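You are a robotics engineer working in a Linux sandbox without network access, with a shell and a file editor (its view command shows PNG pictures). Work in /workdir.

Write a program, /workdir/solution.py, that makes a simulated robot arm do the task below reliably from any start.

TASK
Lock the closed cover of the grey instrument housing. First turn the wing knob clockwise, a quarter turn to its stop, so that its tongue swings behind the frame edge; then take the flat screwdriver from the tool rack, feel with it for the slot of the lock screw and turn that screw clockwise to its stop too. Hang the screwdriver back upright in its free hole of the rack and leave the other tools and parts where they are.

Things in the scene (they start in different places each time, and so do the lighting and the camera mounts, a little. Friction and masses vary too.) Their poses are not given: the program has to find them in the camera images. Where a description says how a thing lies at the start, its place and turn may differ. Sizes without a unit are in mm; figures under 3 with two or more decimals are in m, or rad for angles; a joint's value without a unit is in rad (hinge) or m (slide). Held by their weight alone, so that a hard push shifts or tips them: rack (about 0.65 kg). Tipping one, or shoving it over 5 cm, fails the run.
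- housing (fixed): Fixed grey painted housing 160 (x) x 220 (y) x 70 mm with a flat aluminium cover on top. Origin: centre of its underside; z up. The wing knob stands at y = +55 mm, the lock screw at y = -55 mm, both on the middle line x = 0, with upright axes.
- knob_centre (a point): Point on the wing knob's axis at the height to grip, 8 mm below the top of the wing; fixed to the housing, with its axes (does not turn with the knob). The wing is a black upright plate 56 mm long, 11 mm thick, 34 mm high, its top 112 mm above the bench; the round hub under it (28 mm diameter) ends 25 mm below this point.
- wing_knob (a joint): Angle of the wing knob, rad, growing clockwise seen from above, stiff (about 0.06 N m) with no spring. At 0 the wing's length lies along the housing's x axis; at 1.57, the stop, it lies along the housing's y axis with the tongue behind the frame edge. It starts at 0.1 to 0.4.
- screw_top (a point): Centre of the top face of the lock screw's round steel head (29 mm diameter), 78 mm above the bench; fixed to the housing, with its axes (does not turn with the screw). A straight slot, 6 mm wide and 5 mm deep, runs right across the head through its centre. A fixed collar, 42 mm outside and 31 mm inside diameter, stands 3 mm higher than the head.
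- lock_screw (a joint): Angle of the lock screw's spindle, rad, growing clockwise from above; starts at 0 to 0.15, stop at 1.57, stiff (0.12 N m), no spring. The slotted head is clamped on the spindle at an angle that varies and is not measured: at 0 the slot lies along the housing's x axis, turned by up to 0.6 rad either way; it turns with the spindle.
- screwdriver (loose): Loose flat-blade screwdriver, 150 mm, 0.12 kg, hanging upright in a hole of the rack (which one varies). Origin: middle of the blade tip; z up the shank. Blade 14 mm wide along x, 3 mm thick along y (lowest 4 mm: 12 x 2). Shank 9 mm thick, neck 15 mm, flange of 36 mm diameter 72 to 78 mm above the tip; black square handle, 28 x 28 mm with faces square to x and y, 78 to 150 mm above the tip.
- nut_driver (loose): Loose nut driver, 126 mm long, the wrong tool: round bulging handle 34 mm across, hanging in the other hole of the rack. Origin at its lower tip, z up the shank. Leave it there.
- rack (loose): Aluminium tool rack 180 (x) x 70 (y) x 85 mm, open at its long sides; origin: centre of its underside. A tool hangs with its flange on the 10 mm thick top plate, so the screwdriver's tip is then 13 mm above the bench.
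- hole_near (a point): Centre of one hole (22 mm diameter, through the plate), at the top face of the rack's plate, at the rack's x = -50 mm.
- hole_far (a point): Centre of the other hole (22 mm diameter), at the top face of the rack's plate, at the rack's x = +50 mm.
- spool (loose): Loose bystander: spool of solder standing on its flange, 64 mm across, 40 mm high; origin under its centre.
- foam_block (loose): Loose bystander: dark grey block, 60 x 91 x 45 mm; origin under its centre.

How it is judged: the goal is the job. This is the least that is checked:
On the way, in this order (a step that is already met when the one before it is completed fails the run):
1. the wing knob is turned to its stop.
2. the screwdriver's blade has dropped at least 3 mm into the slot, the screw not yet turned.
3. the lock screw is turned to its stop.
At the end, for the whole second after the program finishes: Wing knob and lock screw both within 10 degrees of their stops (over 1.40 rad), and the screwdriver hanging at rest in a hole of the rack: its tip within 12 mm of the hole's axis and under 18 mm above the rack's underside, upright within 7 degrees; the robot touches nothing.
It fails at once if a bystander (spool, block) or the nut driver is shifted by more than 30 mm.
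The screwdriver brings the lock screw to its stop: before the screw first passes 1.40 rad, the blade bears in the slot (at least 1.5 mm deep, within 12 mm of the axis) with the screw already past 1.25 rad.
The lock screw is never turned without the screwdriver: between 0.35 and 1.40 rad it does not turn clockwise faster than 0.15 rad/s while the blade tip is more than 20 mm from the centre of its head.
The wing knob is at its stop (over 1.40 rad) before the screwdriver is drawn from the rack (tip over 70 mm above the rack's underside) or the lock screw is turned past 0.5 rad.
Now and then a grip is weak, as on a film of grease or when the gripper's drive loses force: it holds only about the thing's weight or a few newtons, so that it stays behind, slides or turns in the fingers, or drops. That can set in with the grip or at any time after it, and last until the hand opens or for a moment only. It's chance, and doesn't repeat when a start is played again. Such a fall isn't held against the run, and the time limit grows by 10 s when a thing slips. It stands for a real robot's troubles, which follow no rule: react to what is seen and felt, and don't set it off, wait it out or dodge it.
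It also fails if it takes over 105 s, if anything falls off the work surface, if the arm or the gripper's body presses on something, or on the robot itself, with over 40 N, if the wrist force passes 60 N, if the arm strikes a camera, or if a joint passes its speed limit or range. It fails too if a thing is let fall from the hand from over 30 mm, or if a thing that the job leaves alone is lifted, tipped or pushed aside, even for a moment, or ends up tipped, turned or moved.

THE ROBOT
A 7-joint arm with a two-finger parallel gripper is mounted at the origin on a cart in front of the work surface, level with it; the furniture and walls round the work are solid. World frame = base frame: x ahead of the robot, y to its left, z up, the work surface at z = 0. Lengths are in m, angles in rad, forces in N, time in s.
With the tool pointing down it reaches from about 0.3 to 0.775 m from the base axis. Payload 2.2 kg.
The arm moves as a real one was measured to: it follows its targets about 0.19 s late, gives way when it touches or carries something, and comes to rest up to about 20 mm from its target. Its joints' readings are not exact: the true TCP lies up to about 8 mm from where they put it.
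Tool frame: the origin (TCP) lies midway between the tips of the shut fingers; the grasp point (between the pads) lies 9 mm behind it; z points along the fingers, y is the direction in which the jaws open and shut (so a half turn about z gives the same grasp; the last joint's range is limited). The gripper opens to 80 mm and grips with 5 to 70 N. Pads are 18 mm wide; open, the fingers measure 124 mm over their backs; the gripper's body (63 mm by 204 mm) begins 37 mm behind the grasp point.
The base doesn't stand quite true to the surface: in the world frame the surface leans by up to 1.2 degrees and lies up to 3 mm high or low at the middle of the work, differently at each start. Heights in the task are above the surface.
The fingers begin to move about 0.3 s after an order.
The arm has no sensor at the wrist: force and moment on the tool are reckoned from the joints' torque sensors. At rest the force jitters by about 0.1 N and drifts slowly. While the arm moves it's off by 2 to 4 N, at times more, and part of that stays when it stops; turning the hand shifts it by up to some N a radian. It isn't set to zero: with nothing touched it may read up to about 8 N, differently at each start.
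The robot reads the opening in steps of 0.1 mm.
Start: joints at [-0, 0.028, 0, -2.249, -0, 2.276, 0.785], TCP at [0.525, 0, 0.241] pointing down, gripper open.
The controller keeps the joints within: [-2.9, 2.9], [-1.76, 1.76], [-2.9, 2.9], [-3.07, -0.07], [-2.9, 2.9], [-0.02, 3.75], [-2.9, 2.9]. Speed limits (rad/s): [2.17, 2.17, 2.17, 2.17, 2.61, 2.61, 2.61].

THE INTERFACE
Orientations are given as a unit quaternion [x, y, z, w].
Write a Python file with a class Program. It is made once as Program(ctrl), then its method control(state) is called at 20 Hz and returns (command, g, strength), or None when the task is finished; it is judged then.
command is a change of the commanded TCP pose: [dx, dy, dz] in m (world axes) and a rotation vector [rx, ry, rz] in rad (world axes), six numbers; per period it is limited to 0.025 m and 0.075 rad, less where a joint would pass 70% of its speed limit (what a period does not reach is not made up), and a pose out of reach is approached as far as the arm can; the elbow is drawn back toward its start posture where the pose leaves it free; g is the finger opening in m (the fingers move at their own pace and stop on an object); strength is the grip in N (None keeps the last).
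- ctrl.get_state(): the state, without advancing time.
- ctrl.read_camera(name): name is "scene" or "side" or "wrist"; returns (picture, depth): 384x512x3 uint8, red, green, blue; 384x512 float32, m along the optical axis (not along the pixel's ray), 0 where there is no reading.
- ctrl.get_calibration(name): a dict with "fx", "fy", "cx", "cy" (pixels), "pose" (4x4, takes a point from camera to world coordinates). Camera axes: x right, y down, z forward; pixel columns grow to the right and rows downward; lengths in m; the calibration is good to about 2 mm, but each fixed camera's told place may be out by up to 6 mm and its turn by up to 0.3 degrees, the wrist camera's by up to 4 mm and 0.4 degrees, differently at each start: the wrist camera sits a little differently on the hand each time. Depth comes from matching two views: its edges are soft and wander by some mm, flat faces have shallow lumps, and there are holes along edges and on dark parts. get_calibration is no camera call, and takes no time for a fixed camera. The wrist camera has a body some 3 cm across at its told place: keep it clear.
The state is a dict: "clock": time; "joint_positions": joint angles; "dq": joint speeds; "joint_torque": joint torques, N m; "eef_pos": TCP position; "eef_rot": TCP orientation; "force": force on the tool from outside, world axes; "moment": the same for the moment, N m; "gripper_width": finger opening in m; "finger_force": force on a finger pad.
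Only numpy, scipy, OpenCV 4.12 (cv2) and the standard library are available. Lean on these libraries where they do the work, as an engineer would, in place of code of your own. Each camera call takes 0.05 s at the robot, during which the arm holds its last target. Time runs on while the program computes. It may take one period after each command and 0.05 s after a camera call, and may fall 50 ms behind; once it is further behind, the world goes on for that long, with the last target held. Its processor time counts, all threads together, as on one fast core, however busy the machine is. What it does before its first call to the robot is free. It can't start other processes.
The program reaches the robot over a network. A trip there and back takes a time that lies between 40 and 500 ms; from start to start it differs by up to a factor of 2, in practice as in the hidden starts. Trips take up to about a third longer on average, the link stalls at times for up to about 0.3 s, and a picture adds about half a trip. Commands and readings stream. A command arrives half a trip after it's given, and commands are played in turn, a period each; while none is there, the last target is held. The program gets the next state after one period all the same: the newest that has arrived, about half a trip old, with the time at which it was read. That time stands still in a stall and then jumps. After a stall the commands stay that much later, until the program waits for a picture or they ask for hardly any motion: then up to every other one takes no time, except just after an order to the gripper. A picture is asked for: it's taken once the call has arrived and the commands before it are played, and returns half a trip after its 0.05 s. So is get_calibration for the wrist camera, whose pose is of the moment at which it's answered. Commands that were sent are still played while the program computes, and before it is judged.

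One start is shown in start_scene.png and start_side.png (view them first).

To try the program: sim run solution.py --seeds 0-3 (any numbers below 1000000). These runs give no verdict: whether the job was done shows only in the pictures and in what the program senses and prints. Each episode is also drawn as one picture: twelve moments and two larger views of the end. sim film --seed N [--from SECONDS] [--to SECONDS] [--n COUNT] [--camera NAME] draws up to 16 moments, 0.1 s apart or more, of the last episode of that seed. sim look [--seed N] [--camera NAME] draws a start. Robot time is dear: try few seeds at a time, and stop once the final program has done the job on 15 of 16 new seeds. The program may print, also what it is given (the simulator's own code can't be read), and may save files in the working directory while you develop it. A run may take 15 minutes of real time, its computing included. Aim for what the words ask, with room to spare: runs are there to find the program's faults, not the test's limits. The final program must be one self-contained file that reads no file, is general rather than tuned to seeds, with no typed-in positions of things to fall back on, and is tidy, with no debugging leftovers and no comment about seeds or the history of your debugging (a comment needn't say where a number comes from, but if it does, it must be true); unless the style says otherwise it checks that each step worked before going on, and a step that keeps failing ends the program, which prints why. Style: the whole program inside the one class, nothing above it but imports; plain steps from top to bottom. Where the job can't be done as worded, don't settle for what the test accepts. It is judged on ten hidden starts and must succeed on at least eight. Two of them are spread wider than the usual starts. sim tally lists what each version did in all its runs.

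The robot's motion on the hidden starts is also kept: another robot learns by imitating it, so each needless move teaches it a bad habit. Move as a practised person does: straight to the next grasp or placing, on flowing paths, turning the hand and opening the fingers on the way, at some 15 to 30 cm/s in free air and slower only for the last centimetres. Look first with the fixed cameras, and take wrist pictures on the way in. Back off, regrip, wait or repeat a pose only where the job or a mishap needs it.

View /workdir/start_scene.png

View /workdir/start_side.png

```bash
cd /workdir; ls -la; sim --help; sim run --help; sim look --help; sim film --help; nproc; python3 -c "import matplotlib; print(1)"
```

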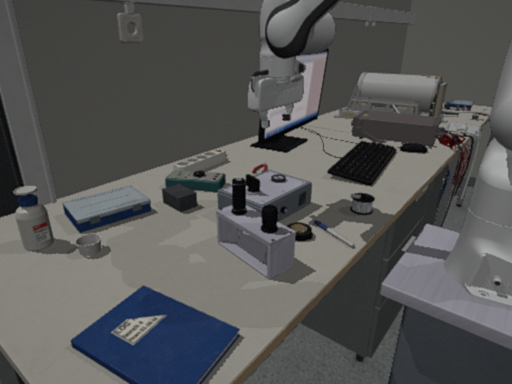

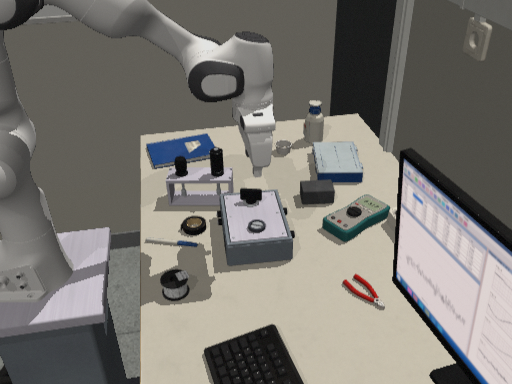

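```text
total 536
drwxr-xr-x  3 agent agent   4096 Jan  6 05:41 .
drwxr-xr-x 23 root  root    4096 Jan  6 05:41 ..
drwxr-xr-x  2 agent agent   4096 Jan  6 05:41 pics
-rw-r--r--  1 agent agent 263005 Jan  1  1970 start_scene.png
-rw-r--r--  1 agent agent 269697 Jan  1  1970 start_side.png
usage: sim [-h] {run,look,film,tally} ...

positional arguments:
  {run,look,film,tally}

options:
  -h, --help            show this help message and exit
usage: sim run [-h] [--seeds SEEDS] [--film] program

positional arguments:
  program

options:
  -h, --help     show this help message and exit
  --seeds SEEDS
  --film
usage: sim look [-h] [--seed SEED] [--camera CAMERA]

options:
  -h, --help       show this help message and exit
  --seed SEED
  --camera CAMERA
usage: sim film [-h] [--seed SEED] [--from START] [--to STOP] [--n N]
                [--camera CAMERA]

options:
  -h, --help       show this help message and exit
  --seed SEED
  --from START
  --to STOP
  --n N
  --camera CAMERA
4
Traceback (most recent call last):
  File "<string>", line 1, in <module>
    import matplotlib; print(1)
    ^^^^^^^^^^^^^^^^^
ModuleNotFoundError: No module named 'matplotlib'
```

```bash
cd /workdir; mkdir -p data; cat > cap.py <<'E'
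import numpy as np, pickle, glob
class Program:
    def __init__(s, ctrl):
        s.c=ctrl
    def control(s, st):
        d={'st':st}
        for n in ['scene','side','wrist']:
            t=s.c.get_state()['clock']
            d[n]=(s.c.read_camera(n), s.c.get_calibration(n))
            print(n,t,s.c.get_state()['clock'])
        k=len(glob.glob('/workdir/data/cap*'))
        pickle.dump(d,open('/workdir/data/cap%d_%d.pkl'%(k,int(abs(d['scene'][1]['pose'][0][3])*1e6)),'wb'))
        np.set_printoptions(precision=4,suppress=True)
        if k<1: print(st); print([d[n][1] for n in ['scene','side','wrist']])
        return None
E
time sim run cap.py --seeds 0-7; ls data pics; python3 -c "import cv2,scipy,numpy;print(cv2.__version__,scipy.__version__,numpy.__version__)"
```

```text
seed 0: ran (2.43 s)
  peaks (forces smoothed over 0.04 s; joint_speed as a share of its limit): {'wrist_N': 0.04, 'joint_speed': 0.0}
  printed:
    scene 0.0 0.225
    side 0.225 0.5667
    wrist 0.5667 1.0417
seed 1: ran (2.37 s)
  peaks (forces smoothed over 0.04 s; joint_speed as a share of its limit): {'wrist_N': 0.03, 'joint_speed': 0.0}
  printed:
    scene 0.0 0.2167
    side 0.2167 0.5167
    wrist 0.5167 0.9833
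seed 2: ran (2.19 s)
  peaks (forces smoothed over 0.04 s; joint_speed as a share of its limit): {'wrist_N': 0.05, 'joint_speed': 0.0}
  printed:
    scene 0.0 0.1833
    side 0.1833 0.4333
    wrist 0.4333 0.825
    {'clock': 0.0, 'joint_positions': array([-0.0001,  0.0349,  0.0001, -2.248 , -0.    ,  2.2764,  0.7854]), 'dq': array([ 0.0006,  0.0004,  0.0007, -0.0007,  0.0002,  0.0001,  0.0003]), 'joint_torque': array([ -0.4594, -31.5307,  -0.4079,  22.3657,   0.3463,   2.6508,
            -0.052 ]), 'eef_pos': array([0.5247, 0.    , 0.2377]), 'eef_rot': array([ 1.    ,  0.    , -0.0032,  0.    ]), 'force': array([-0.1418,  0.0453, -2.3024]), 'moment': array([ 0.1744, -0.0176, -0.0127]), 'finger_force': 0.0, 'gripper_width': 0.080496}
    [{'fx': 360.99126260873913, 'fy': 360.99126260873913, 'cx': 246.47665893668915, 'cy': 188.54893770347607, 'pose': array([[-0.7934, -0.2288,  0.5641, -0.0058],
           [-0.6087,  0.3117, -0.7296,  0.753 ],
           [-0.0089, -0.9222, -0.3865,  0.4354],
           [ 0.    ,  0.    ,  0.    ,  1.    ]])}, {'fx': 516.2425376663368, 'fy': 516.2425376663368, 'cx': 251.5336306090368, 'cy': 187.90653308324406, 'pose': array([[ 0.986 , -0.0994,  0.1337,  0.3591],
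           [-0.1661, -0.5227,  0.8362, -1.0072],
           [-0.0132, -0.8467, -0.5319,  0.8105],
           [ 0.    ,  0.    ,  0.    ,  1.    ]])}, {'fx': 312.4476837941953, 'fy': 312.4476837941953, 'cx': 252.98010737954178, 'cy': 195.63391895856574, 'pose': array([[ 0.0013, -0.9366, -0.3503,  0.6001],
           [-1.    , -0.0013, -0.0002,  0.0083],
           [-0.0002,  0.3503, -0.9366,  0.3296],
           [ 0.    ,  0.    ,  0.    ,  1.    ]])}]
seed 3: ran (2.43 s)
  peaks (forces smoothed over 0.04 s; joint_speed as a share of its limit): {'wrist_N': 0.03, 'joint_speed': 0.0}
  printed:
    scene 0.0 0.2333
    side 0.2333 0.5583
    wrist 0.5583 1.0417
seed 4: ran (2.28 s)
  peaks (forces smoothed over 0.04 s; joint_speed as a share of its limit): {'wrist_N': 0.05, 'joint_speed': 0.0}
  printed:
    scene 0.0 0.1833
    side 0.1833 0.475
    wrist 0.475 0.9083
seed 5: ran (2.35 s)
  peaks (forces smoothed over 0.04 s; joint_speed as a share of its limit): {'wrist_N': 0.06, 'joint_speed': 0.0}
  printed:
    scene 0.0 0.1917
    side 0.1917 0.5
    wrist 0.5 0.9667
seed 6: ran (2.06 s)
  peaks (forces smoothed over 0.04 s; joint_speed as a share of its limit): {'wrist_N': 0.03, 'joint_speed': 0.0}
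  printed:
    scene 0.0 0.1583
    side 0.1583 0.375
    wrist 0.375 0.7083
seed 7: ran (2.27 s)
  peaks (forces smoothed over 0.04 s; joint_speed as a share of its limit): {'wrist_N': 0.07, 'joint_speed': 0.0}
  printed:
    scene 0.0 0.2
    side 0.2 0.45
    wrist 0.45 0.9
8 run
data:
cap0_5770.pkl
cap1_3188.pkl
cap2_561.pkl
cap3_23646.pkl
cap4_24594.pkl
cap5_7473.pkl
cap6_17463.pkl
cap7_17069.pkl

pics:
4.12.0 1.16.1 2.3.5

real	0m14.054s
user	0m0.030s
sys	0m0.007s
```

```bash
cd /workdir; cat > v.py <<'E'
import numpy as np,pickle,glob,cv2
fs=sorted(glob.glob('data/cap*'))
rows=[]
for f in fs:
    d=pickle.load(open(f,'rb'))
    rows.append(np.hstack([d[n][0][0][:,:,::-1] for n in ['scene','side','wrist']]))
cv2.imwrite('a.png',np.vstack(rows[:4]));cv2.imwrite('b.png',np.vstack(rows[4:8]))
def cloud(p,c):
    im,z=p; v,u=np.mgrid[:384,:512]
    P=np.stack([(u-c['cx'])/c['fx']*z,(v-c['cy'])/c['fy']*z,z],-1)[z>0]
    return P@c['pose'][:3,:3].T+c['pose'][:3,3],im[z>0]
rows=[]
for f in fs[:3]:
    d=pickle.load(open(f,'rb')); r=[]
    for n in ['scene','side','wrist']:
        P,C=cloud(*d[n]); m=(P[:,0]>.25)&(P[:,0]<.85)&(abs(P[:,1])<.4)&(P[:,2]<.19)&(P[:,2]>-.03)
        P=P[m];P=P[np.argsort(P[:,2])]
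        H=np.zeros((300,400),np.uint8)
        H[((.85-P[:,0])/.002).astype(int),((.4-P[:,1])/.002).astype(int)]=(P[:,2]+.03)/.22*255
        I=cv2.applyColorMap(H,cv2.COLORMAP_TURBO);I[H==0]=0
        r.append(cv2.resize(I,None,fx=1.5,fy=1.5,interpolation=0))
    rows.append(np.hstack(r))
cv2.imwrite('c.png',np.vstack(rows))
E
python3 v.py
```

View /workdir/a.png

View /workdir/b.png

View /workdir/c.png

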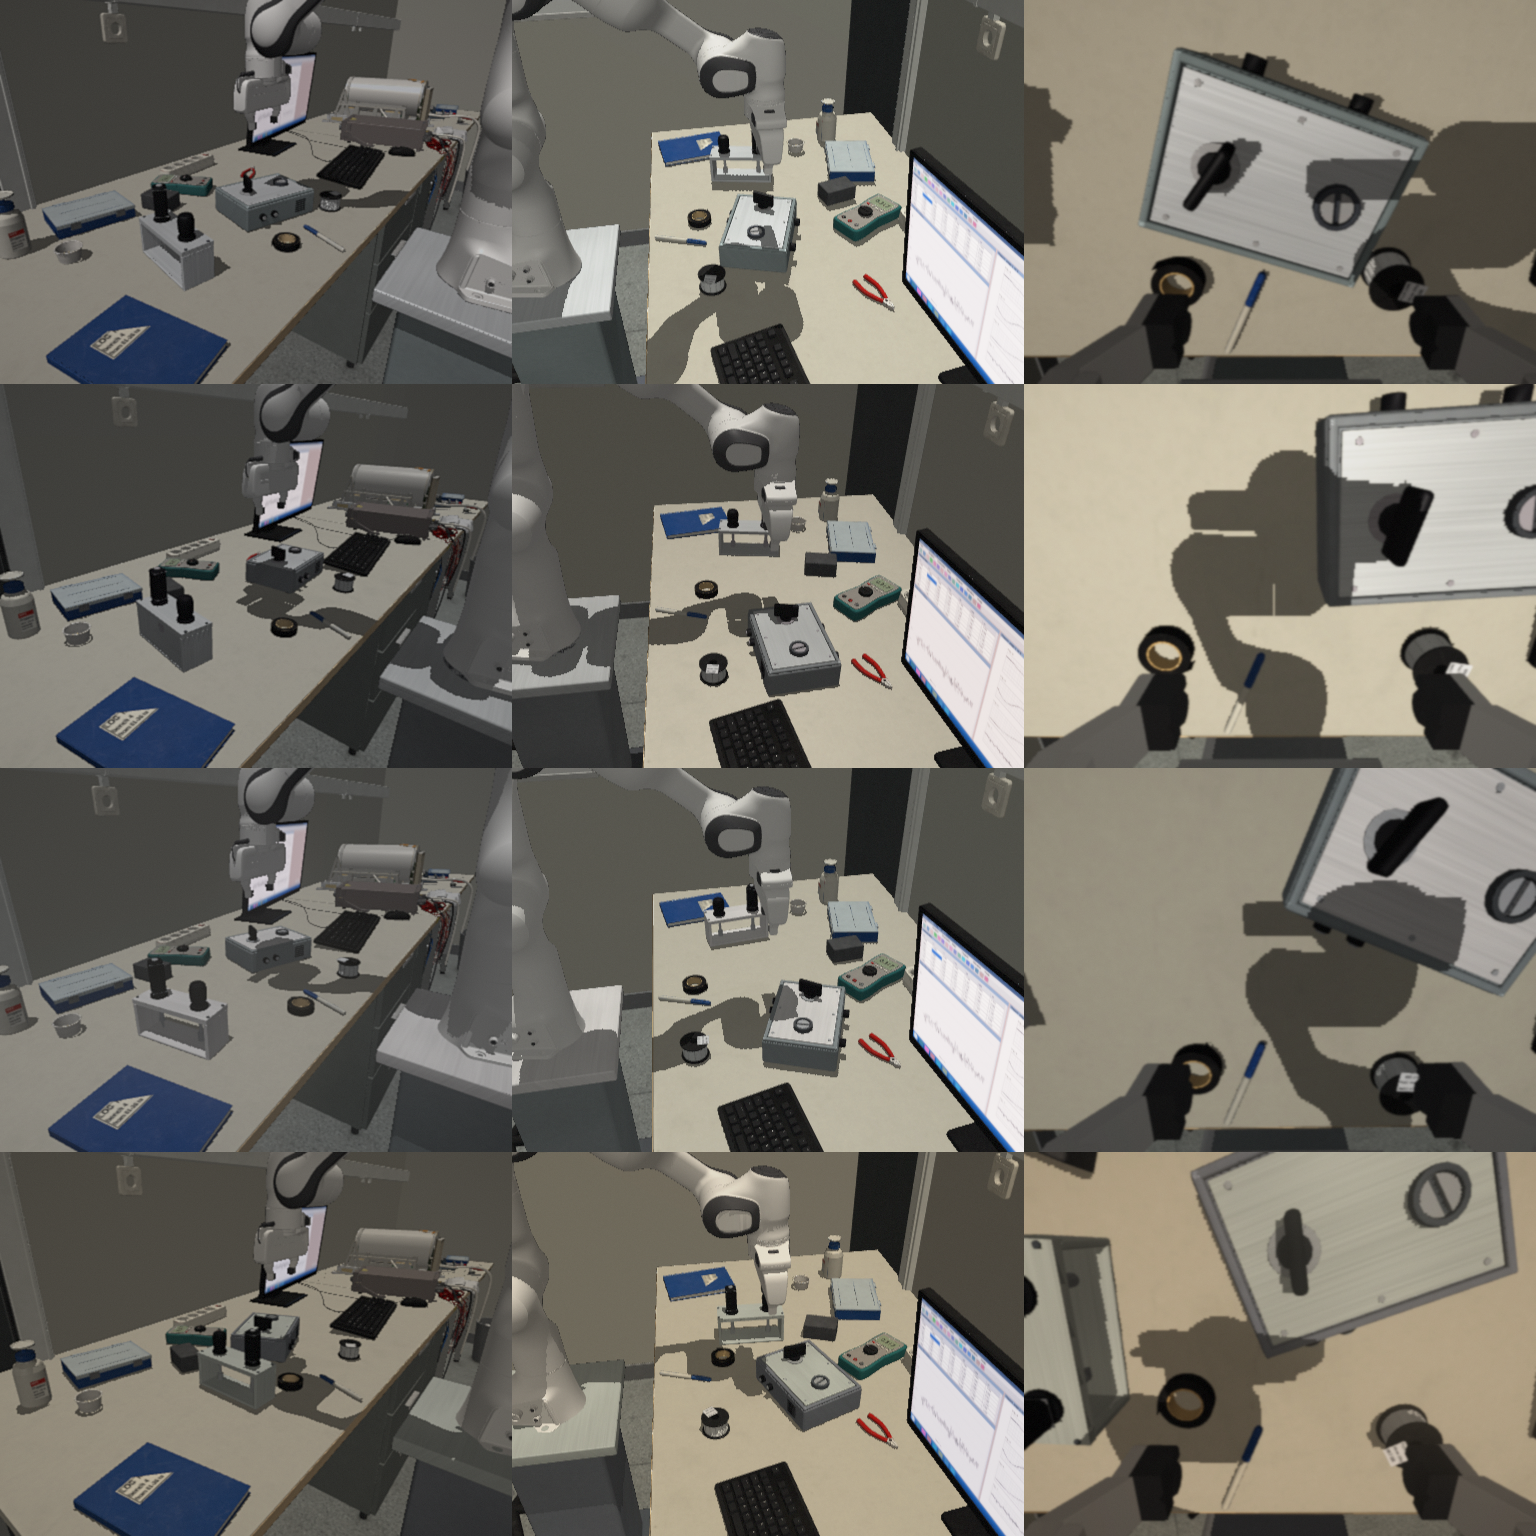

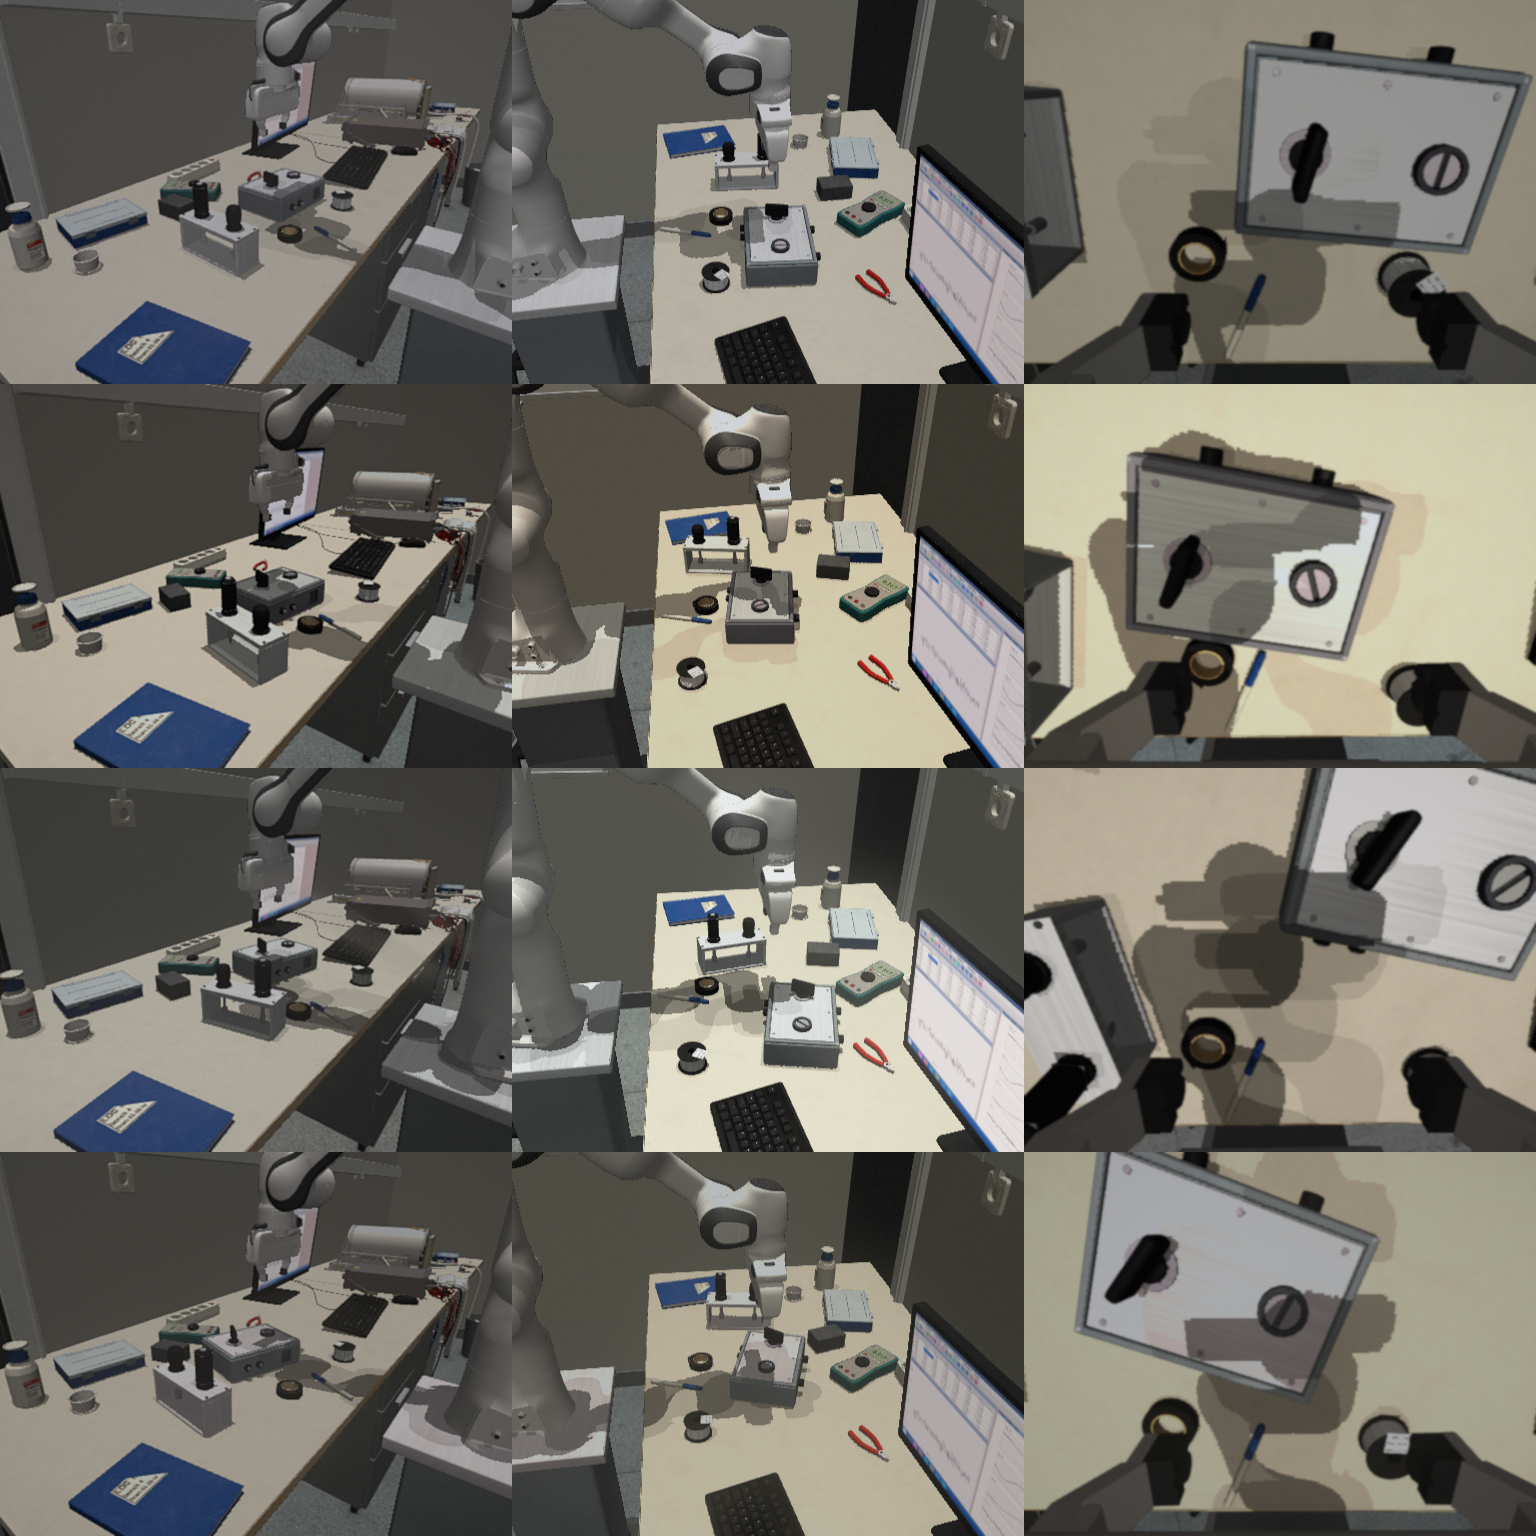

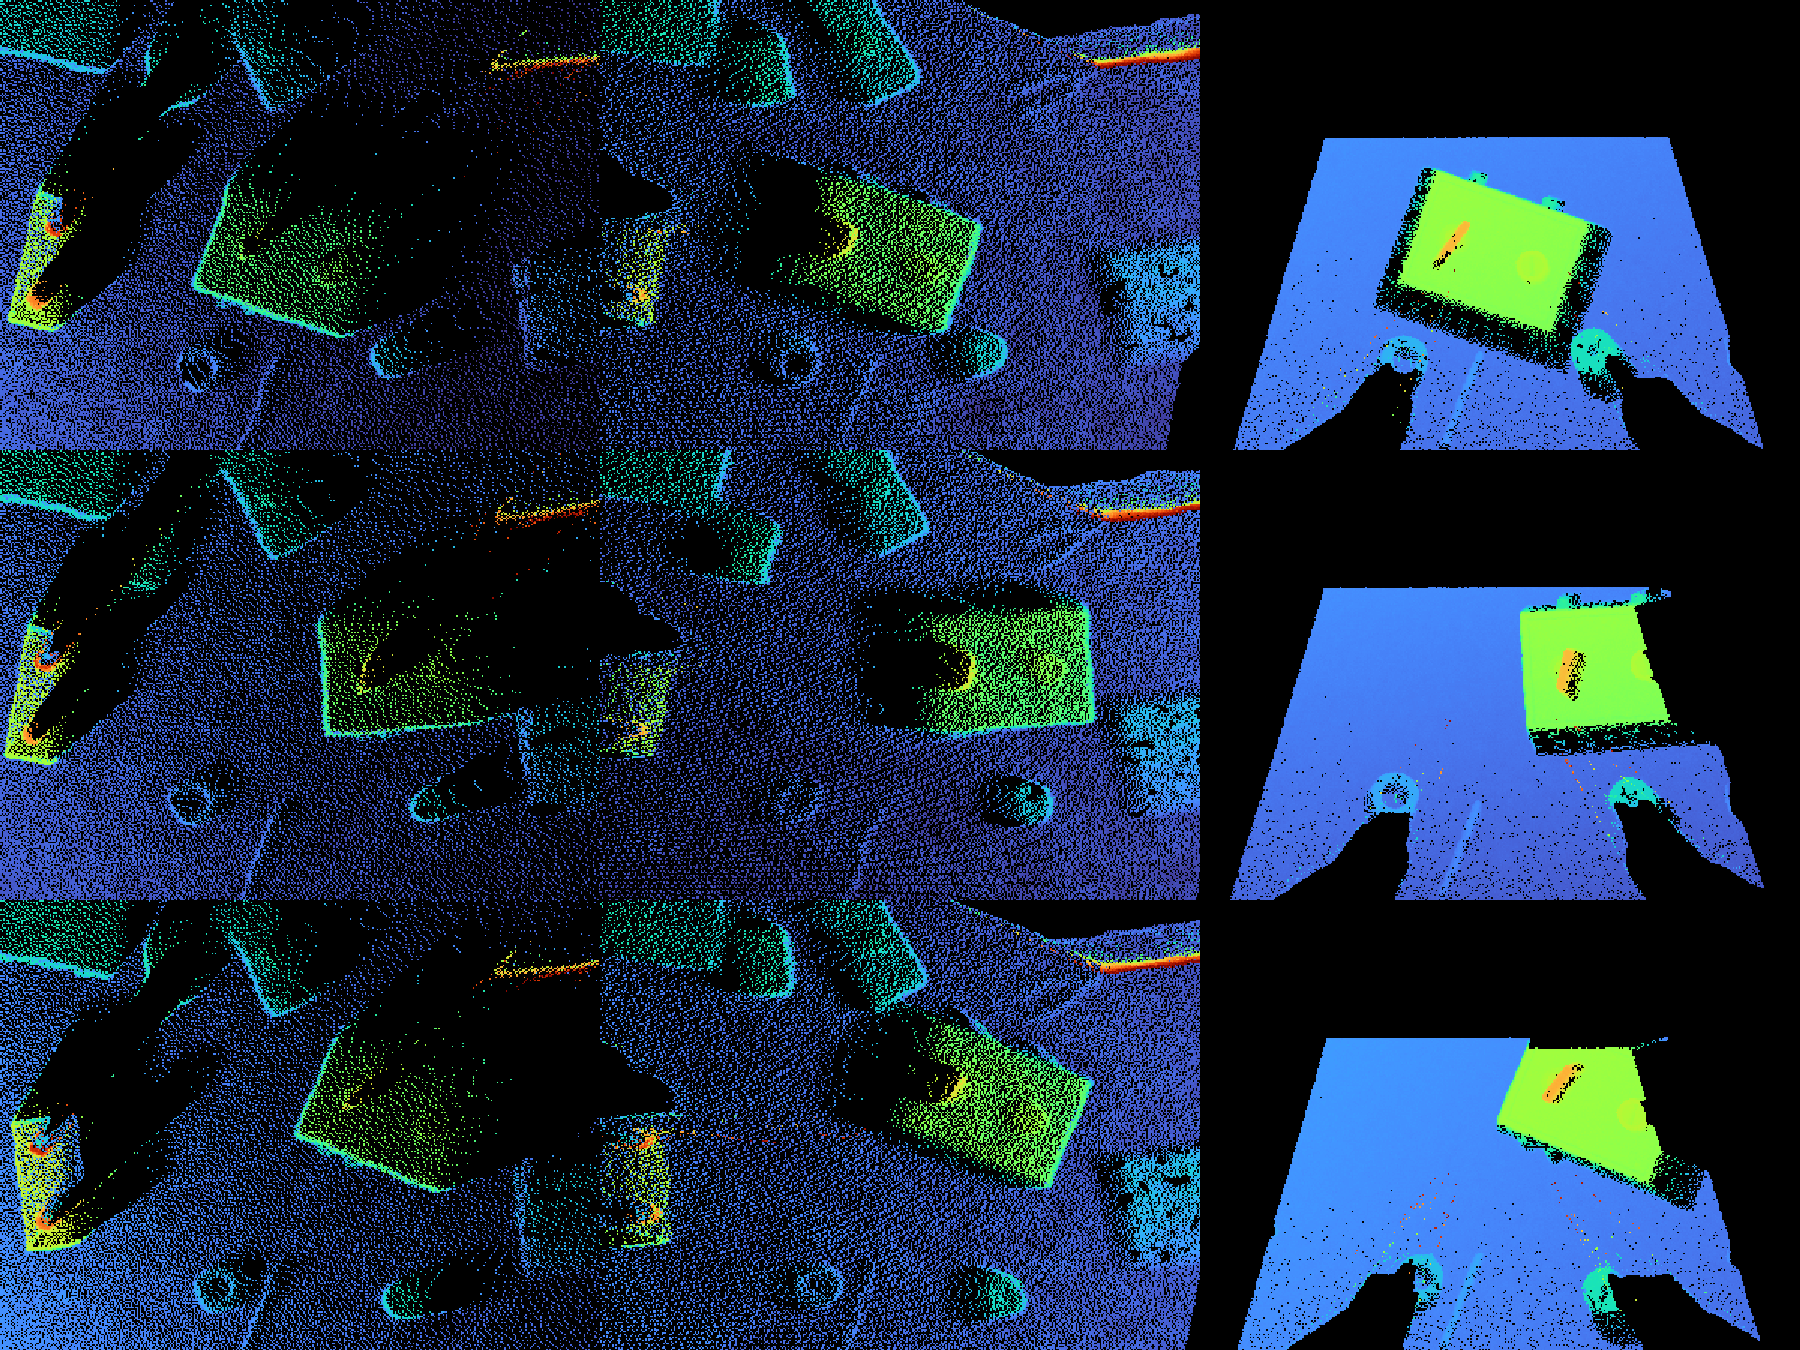

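```bash
cd /workdir; cat > v2.py <<'E'
import numpy as np,pickle,glob,cv2
from scipy.spatial.transform import Rotation as Ro
np.set_printoptions(precision=4,suppress=True)
fs=sorted(glob.glob('data/cap*'))
rows=[]
for f in fs:
    d=pickle.load(open(f,'rb'))
    (im,z),c=d['wrist'];st=d['st']
    R=Ro.from_quat(st['eef_rot']).as_matrix()
    print(c['fx'],c['cx'],c['cy'],R.T@(c['pose'][:3,3]-st['eef_pos']),Ro.from_matrix(R.T@c['pose'][:3,:3]).as_euler('xyz',True),st['eef_pos'],st['force'],z[z>0].min())
    v,u=np.mgrid[:384,:512]
    P=np.stack([(u-c['cx'])/c['fx']*z,(v-c['cy'])/c['fy']*z,z],-1)@c['pose'][:3,:3].T+c['pose'][:3,3]
    I=cv2.applyColorMap(np.clip((P[...,2]-.06)/.03*255,0,255).astype('u1'),cv2.COLORMAP_TURBO);I[z==0]=0
    J=cv2.applyColorMap(np.clip((z-.05)/.35*255,0,255).astype('u1'),cv2.COLORMAP_TURBO);J[z==0]=0
    rows.append(np.hstack([im[...,::-1],I,J]))
cv2.imwrite('a.png',np.vstack([rows[i] for i in (0,3,4,5)]))
E
python3 v2.py
```

View /workdir/a.png

```text
312.4476837941953 252.98010737954178 195.63391895856574 [ 0.0749 -0.0083 -0.0923] [-20.135   -0.0139  89.9241] [0.5247 0.     0.2377] [-0.1418  0.0453 -2.3024] 0.07251886
312.4476837941953 252.98010737954178 195.63391895856574 [ 0.0749 -0.0083 -0.0923] [-20.1345  -0.0131  89.9225] [0.5247 0.     0.2377] [1.0663 0.8457 1.7598] 0.06940478
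312.4476837941953 252.98010737954178 195.63391895856574 [ 0.0749 -0.0083 -0.0923] [-20.134   -0.0136  89.9227] [0.5247 0.     0.2377] [ 1.6815  1.4328 -2.2851] 0.07177417
312.4476837941953 252.98010737954178 195.63391895856574 [ 0.0749 -0.0083 -0.0923] [-20.1343  -0.0135  89.9233] [0.5247 0.     0.2377] [-0.2837 -2.6486 -0.6239] 0.070984975
312.4476837941953 252.98010737954178 195.63391895856574 [ 0.0749 -0.0083 -0.0923] [-20.1352  -0.014   89.9231] [ 0.5247 -0.      0.2377] [-0.0051  2.4777  0.1271] 0.069964334
312.4476837941953 252.98010737954178 195.63391895856574 [ 0.0749 -0.0083 -0.0923] [-20.1336  -0.0134  89.9241] [0.5247 0.     0.2377] [-0.4205 -1.4129 -0.5469] 0.058527213
312.4476837941953 252.98010737954178 195.63391895856574 [ 0.0749 -0.0083 -0.0923] [-20.1332  -0.0134  89.9227] [ 0.5247 -0.      0.2377] [ 0.6333 -1.6331 -0.0332] 0.06916859
312.4476837941953 252.98010737954178 195.63391895856574 [ 0.0749 -0.0083 -0.0923] [-20.1347  -0.0134  89.924 ] [0.5247 0.     0.2377] [-3.6176 -1.0758 -0.6498] 0.060754795
```

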